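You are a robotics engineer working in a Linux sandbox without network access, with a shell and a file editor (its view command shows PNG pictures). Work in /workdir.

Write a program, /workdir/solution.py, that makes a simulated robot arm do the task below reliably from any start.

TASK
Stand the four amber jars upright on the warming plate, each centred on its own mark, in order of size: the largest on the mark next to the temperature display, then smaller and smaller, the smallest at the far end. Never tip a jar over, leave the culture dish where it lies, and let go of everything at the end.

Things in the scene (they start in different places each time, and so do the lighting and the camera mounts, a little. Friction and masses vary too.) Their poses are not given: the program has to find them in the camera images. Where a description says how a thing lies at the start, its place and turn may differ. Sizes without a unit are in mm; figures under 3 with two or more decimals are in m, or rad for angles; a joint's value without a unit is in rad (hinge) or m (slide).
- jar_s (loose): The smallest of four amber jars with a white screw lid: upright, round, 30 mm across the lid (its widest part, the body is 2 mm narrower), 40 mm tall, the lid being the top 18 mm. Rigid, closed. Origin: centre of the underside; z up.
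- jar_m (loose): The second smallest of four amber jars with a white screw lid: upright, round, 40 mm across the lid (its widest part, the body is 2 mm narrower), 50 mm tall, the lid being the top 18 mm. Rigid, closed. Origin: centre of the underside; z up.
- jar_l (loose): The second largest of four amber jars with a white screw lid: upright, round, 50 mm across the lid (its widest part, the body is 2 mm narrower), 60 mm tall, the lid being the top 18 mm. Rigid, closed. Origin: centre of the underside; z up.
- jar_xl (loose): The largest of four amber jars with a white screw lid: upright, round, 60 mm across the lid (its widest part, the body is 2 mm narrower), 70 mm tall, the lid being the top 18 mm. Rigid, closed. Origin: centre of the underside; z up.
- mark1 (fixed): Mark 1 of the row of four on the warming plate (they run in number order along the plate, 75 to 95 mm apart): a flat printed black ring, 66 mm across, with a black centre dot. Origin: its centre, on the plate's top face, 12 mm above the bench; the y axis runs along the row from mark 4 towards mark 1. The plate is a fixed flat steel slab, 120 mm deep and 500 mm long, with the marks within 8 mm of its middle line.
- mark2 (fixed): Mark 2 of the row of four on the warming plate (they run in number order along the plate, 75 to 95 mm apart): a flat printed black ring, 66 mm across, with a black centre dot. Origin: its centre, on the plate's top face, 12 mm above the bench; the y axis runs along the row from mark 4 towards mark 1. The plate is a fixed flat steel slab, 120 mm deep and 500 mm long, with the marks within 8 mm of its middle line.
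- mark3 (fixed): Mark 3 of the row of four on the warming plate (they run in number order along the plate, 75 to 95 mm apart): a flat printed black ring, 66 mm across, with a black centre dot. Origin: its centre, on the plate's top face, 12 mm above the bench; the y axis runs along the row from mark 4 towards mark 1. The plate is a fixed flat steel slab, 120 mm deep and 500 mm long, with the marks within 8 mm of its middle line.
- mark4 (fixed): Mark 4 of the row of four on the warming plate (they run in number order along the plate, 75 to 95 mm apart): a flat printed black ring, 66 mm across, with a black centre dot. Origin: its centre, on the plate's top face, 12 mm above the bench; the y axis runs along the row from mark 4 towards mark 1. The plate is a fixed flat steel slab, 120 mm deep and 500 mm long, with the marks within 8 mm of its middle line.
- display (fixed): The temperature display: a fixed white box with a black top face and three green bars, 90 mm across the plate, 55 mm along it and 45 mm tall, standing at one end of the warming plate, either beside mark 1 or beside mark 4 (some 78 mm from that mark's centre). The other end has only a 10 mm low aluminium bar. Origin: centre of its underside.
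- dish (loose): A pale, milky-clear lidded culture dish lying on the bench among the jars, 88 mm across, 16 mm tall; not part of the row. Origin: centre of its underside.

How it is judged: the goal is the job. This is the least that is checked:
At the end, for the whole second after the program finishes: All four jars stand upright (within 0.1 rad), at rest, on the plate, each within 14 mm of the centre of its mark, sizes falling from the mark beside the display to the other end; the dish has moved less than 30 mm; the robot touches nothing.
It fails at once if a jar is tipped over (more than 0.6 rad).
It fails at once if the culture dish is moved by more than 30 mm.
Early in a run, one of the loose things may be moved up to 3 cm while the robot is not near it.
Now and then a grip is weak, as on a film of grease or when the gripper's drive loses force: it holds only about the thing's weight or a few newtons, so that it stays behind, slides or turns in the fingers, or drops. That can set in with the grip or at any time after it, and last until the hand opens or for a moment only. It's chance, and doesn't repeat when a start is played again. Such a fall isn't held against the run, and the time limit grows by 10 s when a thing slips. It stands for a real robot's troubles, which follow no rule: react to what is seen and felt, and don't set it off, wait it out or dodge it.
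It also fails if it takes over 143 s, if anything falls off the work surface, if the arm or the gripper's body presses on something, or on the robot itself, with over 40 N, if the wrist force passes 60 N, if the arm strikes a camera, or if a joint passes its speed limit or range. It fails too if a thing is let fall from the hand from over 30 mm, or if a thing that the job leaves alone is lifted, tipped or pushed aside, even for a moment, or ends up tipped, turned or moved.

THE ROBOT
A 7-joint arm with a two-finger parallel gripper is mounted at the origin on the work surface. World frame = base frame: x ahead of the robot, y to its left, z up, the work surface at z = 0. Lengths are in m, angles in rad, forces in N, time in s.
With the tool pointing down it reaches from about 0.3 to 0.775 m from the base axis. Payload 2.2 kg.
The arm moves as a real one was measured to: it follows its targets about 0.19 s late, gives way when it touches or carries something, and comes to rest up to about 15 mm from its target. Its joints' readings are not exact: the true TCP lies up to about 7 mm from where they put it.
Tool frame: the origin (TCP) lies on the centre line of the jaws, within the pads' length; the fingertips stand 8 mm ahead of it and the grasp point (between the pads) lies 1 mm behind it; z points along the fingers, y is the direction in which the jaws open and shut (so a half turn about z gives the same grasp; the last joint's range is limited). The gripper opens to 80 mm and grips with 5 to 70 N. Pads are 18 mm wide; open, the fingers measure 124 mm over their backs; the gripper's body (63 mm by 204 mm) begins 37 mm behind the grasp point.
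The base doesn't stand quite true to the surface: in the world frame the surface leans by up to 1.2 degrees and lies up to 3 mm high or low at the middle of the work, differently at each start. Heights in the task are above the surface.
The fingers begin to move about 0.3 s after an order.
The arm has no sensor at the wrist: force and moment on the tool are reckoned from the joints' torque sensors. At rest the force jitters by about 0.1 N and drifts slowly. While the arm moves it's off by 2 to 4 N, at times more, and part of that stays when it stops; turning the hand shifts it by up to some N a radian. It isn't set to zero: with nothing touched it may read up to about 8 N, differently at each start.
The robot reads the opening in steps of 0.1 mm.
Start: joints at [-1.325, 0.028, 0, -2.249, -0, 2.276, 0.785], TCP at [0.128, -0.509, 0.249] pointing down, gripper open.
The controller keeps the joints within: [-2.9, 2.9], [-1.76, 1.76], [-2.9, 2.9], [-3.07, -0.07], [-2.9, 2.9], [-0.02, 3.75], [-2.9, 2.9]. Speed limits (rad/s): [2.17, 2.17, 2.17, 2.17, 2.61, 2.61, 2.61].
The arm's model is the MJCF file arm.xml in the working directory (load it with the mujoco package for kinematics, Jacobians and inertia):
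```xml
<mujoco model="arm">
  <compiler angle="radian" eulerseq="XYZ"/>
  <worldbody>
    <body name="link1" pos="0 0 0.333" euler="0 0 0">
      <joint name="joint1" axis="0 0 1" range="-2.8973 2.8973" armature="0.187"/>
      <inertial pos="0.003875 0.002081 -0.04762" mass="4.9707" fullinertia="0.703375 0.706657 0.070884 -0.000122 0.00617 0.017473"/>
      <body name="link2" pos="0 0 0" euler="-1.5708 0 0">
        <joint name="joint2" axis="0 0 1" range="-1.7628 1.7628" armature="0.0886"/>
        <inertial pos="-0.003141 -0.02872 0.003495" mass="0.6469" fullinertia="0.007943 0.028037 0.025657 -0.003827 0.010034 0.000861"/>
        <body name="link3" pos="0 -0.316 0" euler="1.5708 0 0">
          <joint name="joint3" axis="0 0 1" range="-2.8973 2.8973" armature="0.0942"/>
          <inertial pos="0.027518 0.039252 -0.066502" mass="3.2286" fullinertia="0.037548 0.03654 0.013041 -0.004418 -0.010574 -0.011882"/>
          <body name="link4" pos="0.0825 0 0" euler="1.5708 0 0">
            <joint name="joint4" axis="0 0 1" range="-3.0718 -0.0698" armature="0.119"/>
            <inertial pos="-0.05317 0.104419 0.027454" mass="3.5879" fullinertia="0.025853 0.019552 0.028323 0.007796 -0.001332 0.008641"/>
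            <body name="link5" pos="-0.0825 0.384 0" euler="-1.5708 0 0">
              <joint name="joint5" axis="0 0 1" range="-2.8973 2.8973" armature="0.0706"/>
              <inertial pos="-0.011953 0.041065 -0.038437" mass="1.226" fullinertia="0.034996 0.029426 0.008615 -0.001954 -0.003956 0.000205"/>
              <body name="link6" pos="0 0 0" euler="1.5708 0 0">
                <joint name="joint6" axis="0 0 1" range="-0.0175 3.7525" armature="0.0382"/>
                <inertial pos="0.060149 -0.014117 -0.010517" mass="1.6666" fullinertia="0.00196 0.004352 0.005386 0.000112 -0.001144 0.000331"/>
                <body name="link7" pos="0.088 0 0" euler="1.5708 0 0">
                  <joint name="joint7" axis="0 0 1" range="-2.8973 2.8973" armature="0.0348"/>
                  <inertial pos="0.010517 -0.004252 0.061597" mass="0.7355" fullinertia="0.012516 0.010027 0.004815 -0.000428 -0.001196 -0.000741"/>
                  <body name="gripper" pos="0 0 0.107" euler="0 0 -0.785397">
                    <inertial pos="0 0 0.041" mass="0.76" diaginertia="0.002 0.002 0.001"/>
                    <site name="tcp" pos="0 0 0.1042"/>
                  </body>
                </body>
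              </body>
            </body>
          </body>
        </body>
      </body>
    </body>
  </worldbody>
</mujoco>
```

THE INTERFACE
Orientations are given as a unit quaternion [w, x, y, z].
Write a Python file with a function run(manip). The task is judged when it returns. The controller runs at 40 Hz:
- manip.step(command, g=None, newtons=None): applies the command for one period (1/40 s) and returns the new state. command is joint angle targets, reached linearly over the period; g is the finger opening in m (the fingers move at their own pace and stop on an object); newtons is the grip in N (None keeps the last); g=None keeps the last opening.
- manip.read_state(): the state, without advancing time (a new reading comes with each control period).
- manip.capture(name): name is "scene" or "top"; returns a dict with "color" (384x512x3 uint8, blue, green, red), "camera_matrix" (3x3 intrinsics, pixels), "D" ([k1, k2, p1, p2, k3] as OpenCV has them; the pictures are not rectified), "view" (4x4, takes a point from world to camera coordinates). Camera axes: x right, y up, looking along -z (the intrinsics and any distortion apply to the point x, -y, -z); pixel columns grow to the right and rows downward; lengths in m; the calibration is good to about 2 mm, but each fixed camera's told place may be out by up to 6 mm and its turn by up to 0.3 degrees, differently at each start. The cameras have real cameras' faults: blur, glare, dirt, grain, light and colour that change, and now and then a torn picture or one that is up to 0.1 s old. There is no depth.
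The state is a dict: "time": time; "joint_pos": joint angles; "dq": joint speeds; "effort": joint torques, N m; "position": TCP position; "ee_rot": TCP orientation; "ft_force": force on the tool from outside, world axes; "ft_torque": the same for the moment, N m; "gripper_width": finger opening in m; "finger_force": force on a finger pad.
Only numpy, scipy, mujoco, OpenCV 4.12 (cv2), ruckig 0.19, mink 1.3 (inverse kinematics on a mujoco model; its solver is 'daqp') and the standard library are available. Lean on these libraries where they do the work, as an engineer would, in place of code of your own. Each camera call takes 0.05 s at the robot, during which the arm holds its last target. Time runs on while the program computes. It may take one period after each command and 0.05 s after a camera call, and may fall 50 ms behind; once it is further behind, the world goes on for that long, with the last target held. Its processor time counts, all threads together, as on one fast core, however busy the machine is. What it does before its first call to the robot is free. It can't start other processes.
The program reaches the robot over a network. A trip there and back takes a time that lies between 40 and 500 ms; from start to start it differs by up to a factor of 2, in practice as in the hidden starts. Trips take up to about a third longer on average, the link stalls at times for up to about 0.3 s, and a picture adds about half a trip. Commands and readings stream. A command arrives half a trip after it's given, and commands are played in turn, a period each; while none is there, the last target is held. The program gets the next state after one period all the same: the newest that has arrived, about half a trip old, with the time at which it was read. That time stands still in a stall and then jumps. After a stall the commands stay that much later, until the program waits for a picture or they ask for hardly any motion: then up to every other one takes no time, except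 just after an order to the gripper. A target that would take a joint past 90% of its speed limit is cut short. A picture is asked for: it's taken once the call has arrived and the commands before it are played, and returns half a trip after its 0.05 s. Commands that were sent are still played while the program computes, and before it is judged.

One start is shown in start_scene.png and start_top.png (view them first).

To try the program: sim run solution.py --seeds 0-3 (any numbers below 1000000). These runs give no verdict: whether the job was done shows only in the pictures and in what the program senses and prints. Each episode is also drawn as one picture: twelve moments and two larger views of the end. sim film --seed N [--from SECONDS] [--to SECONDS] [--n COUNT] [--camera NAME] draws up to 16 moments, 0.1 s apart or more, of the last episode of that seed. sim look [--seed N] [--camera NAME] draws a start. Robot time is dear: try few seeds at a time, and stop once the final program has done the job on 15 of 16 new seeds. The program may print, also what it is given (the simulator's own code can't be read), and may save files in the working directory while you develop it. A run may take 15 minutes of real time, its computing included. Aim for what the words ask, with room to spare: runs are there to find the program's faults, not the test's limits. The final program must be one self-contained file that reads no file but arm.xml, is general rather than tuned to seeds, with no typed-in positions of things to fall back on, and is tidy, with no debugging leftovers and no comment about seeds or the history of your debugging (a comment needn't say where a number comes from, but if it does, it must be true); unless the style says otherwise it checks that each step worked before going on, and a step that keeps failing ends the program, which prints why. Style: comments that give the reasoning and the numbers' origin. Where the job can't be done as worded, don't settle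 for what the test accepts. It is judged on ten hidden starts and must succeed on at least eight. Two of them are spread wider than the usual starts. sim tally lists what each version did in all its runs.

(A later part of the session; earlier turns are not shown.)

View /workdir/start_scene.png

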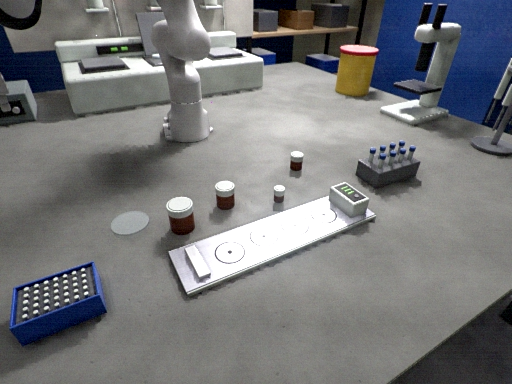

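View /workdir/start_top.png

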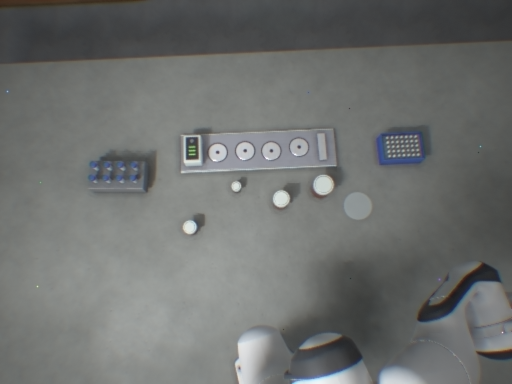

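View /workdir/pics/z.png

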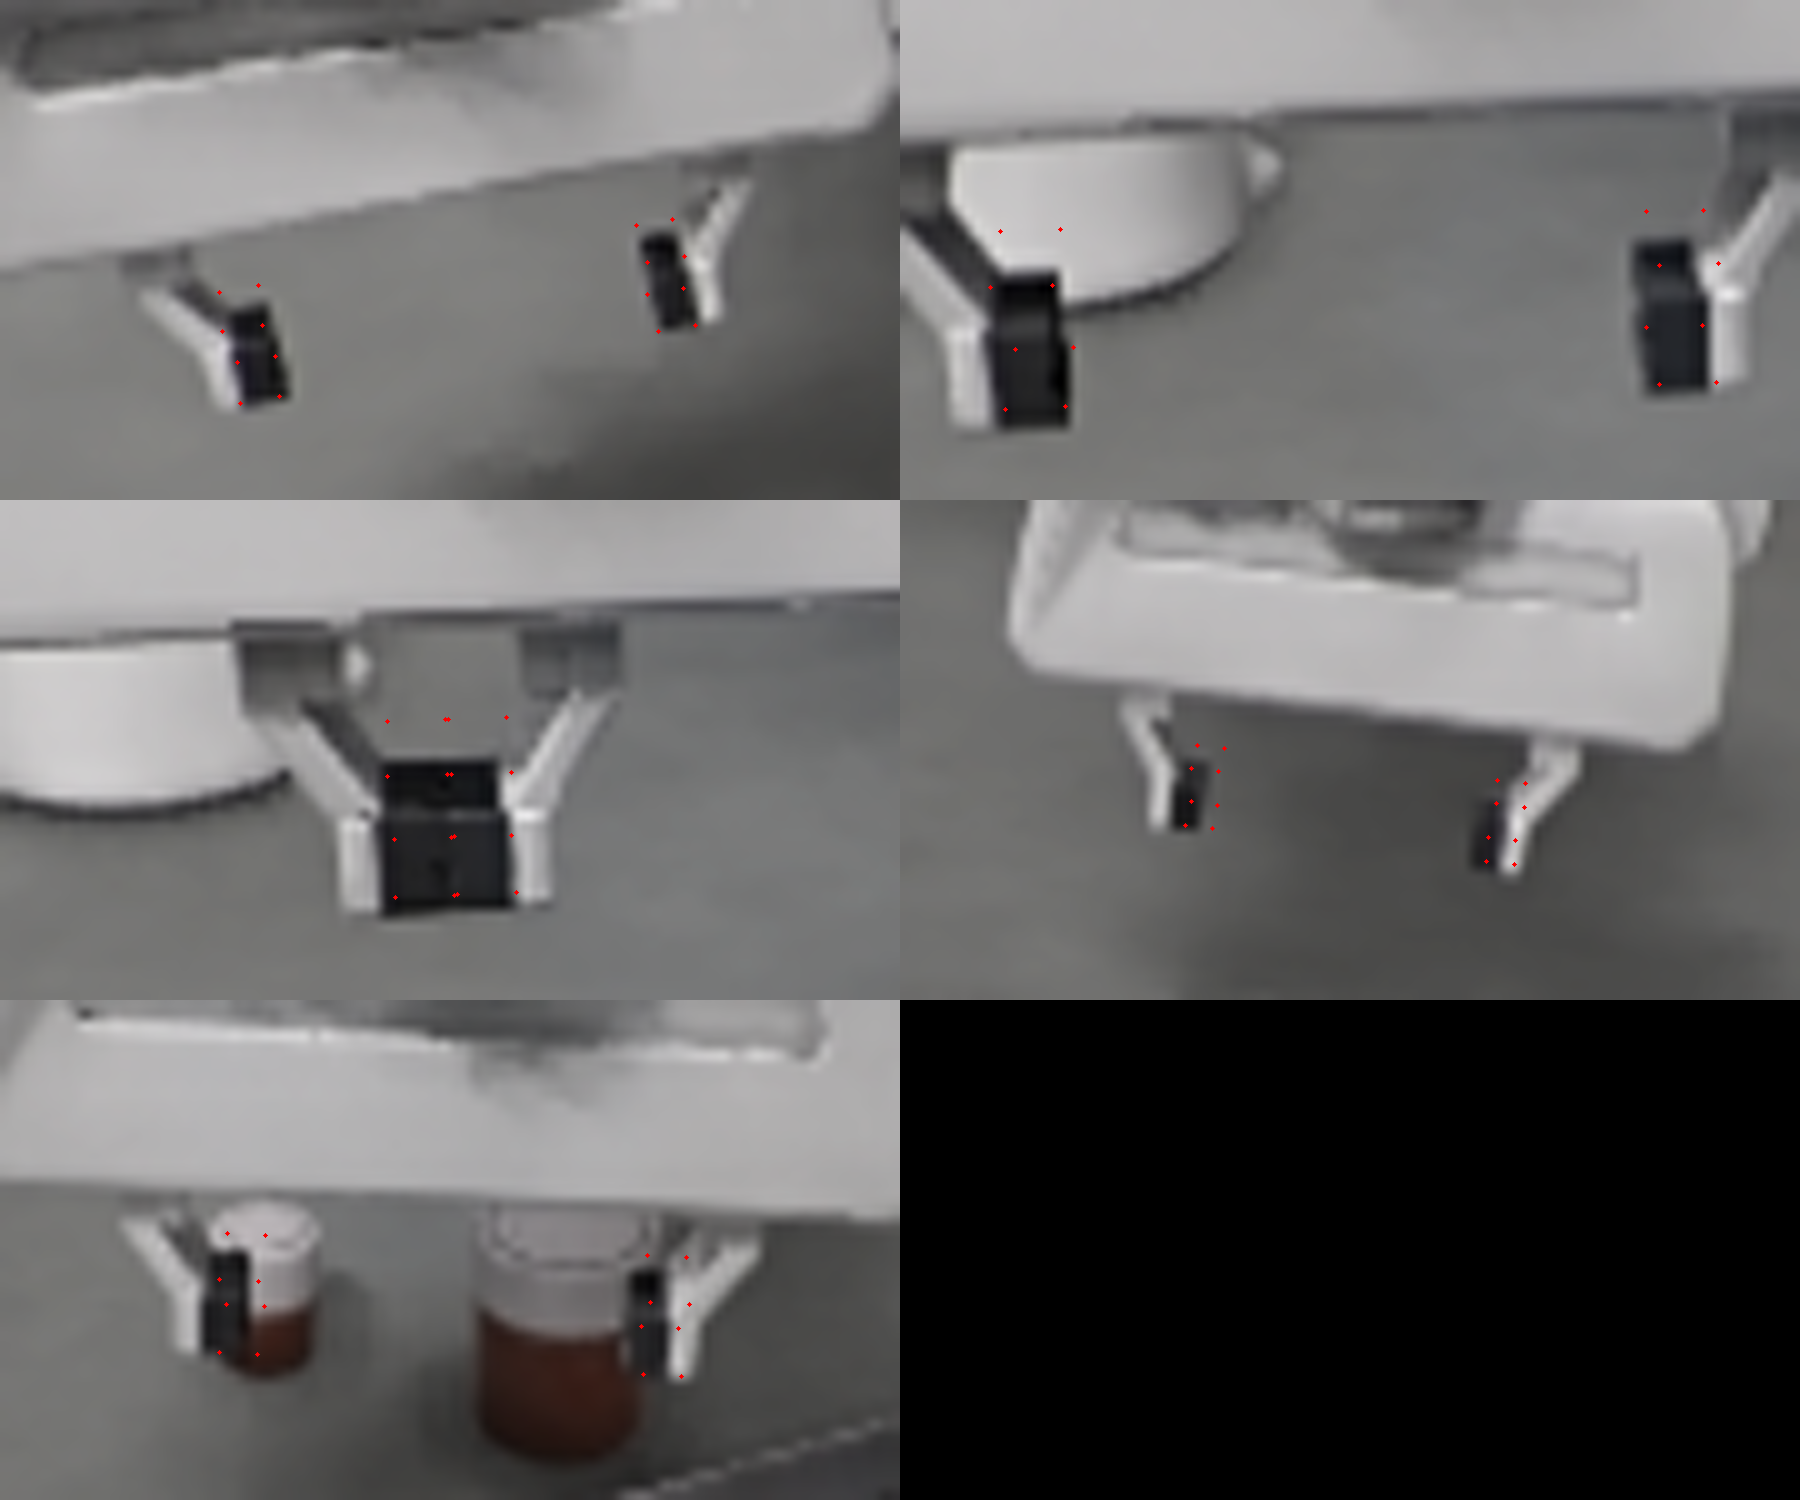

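```bash
cd /workdir; cat > id3.py <<'E'
import pickle,numpy as np,mujoco,sys
from scipy.optimize import least_squares
np.set_printoptions(linewidth=200,suppress=True,precision=3)
m=mujoco.MjModel.from_xml_path('arm.xml');d=mujoco.MjData(m)
def load(f,n=None):
    log=pickle.load(open(f,'rb'))[0][:n]
    t=np.array([l[0]['time'] for l in log]);q=np.array([l[0]['joint_pos'] for l in log]);dq=np.array([l[0]['dq'] for l in log]);qc=np.array([l[1] for l in log])
    ok=np.r_[False,(np.diff(t)>0.01)&(np.diff(t)<0.04)];ok&=np.roll(ok,-1);ok[-1]=False
    In=[];Jf=[];Jt=[]
    for i in range(len(t)):
        d.qpos[:]=q[i];d.qvel[:]=0;mujoco.mj_forward(m,d);g=d.qfrc_bias.copy();d.qvel[:]=dq[i];mujoco.mj_forward(m,d)
        J=np.zeros((6,7));mujoco.mj_jacBody(m,d,J[:3],J[3:],8);Jf.append(J)
        a=(dq[i+1]-dq[i-1])/(t[i+1]-t[i-1]) if ok[i] else np.zeros(7)
        r=np.zeros(7);mujoco.mj_mulM(m,d,r,a);In.append(r+d.qfrc_bias-g)
    return q,dq,qc,ok,np.array(In),np.array(Jf)
for f,n in (('data/e1.pkl',1170),('data/e2.pkl',1030)):
  q,dq,qc,ok,In,Js=load(f,n)
  for lag in (2,3,4,5):
    e=np.roll(qc,lag,0)-q
    A=np.einsum('nki,nkj->nij',Js[:,:3],Js[:,:3]);B=np.einsum('nki,nkj->nij',Js[:,3:],Js[:,3:])
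    mv=(abs(dq)>0.02)&ok[:,None]
    def res(x):
        K=np.diag([40,30,50,25,35,25,10.])+x[1]*A+x[2]*B;D=np.diag([4,6,5,5,3,2,1.])*x[3]+x[4]*A+x[5]*B
        r=np.einsum('nij,nj->ni',K,e)-np.einsum('nij,nj->ni',D,dq)-x[0]*In-x[6:13]*np.sign(dq)-x[13:20]
        r=r/np.einsum('nii->ni',K)*60
        return np.r_[r[mv],x[13:20]*.1,(x[6:13]-.6)*.1]
    s=least_squares(res,np.r_[1,400,15,1,37,2,np.ones(7)*.5,np.zeros(7)],loss='soft_l1',f_scale=.1)
    print(f,lag,round(s.cost,1),s.x)
E
python id3.py
```

```text
data/e1.pkl 2 49.5 [  3.392 735.273   2.413   1.782 135.349   0.7     1.538   0.731   2.113   0.743   0.6     0.463   0.203  -0.247  -1.625   0.751   1.239  -0.      0.321  -0.08 ]
data/e1.pkl 3 43.7 [  2.288 599.231   4.105   1.557  95.245   0.953   1.238   0.728   1.667   0.683   0.6     0.519   0.222  -0.195  -1.377   0.526   0.949  -0.      0.259  -0.089]
data/e1.pkl 4 37.5 [  1.491 453.88   17.384   1.297  58.671   2.992   1.138   0.888   1.708   0.542   0.6     0.762   0.429  -0.03   -1.345   0.565   0.779  -0.      0.231  -0.14 ]
data/e1.pkl 5 33.5 [  0.982 386.376  19.001   1.096  40.243   2.726   1.042   0.951   1.494   0.518   0.6     0.789   0.45    0.003  -1.285   0.49    0.66    0.      0.198  -0.154]
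data/e2.pkl 2 64.6 [  2.489 469.288 135.829   1.888  73.06   28.954   1.172   0.427   1.355  -0.639   0.6     2.432   2.017   0.313  -2.914   1.465   2.522  -0.      1.04    0.189]
data/e2.pkl 3 57.7 [  2.054 440.552 132.322   1.792  58.615  24.969   0.943   0.394   1.183  -0.685   0.6     2.357   1.929   0.249  -2.795   1.147   2.396   0.      0.967   0.071]
data/e2.pkl 4 52.6 [  1.673 412.162 132.142   1.677  44.389  21.883   0.805   0.369   1.068  -0.734   0.6     2.319   1.811   0.162  -2.708   0.862   2.291  -0.      0.907  -0.006]
data/e2.pkl 5 49.6 [  1.307 385.874 133.796   1.551  31.079  19.118   0.703   0.345   1.023  -0.755   0.6     2.3     1.704   0.148  -2.649   0.599   2.224  -0.      0.854   0.007]
```

```bash
cd /workdir; sed -i 's/return np.r_\[r\[mv\],/return np.r_[r[mv],(x[:6]\/[1,400,15,1,37,2]-1)*100,/; s/for lag in (2,3,4,5)/for lag in (4,5,6)/' id3.py; python id3.py
```

```text
data/e1.pkl 4 46.3 [  1.001 315.401  12.142   1.196  37.041   2.164   1.206   0.804   1.458   0.625   0.6     0.767   0.382   0.15   -1.049   0.565   0.522  -0.      0.157  -0.121]
data/e1.pkl 5 36.1 [  1.    378.464  14.982   1.039  37.045   2.18    1.176   0.954   1.552   0.701   0.6     0.721   0.413   0.064  -1.173   0.608   0.644  -0.      0.187  -0.137]
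data/e1.pkl 6 38.1 [  0.998 407.166  16.715   0.999  36.968   1.997   0.771   0.967   0.92    0.413   0.6     0.714   0.367  -0.152  -1.314   0.094   0.645  -0.      0.184  -0.144]
data/e2.pkl 4 88.1 [  1.142 398.635  15.001   1.394  49.127   2.311   1.707   0.851   0.855   0.596   0.6     0.779   0.509  -0.151  -1.431  -0.302   1.076   0.      0.226  -0.034]
data/e2.pkl 5 76.1 [  1.    398.845  15.003   1.224  42.246   2.006   1.114   0.987   0.504   0.597   0.6     0.753   0.42   -0.291  -1.508  -0.56    1.075   0.      0.212  -0.035]
data/e2.pkl 6 73.3 [  0.976 404.445  17.088   1.012  36.999   2.      0.756   1.139  -0.079   0.581   0.6     0.777   0.4    -0.353  -1.628  -0.936   1.154  -0.      0.216  -0.036]
```

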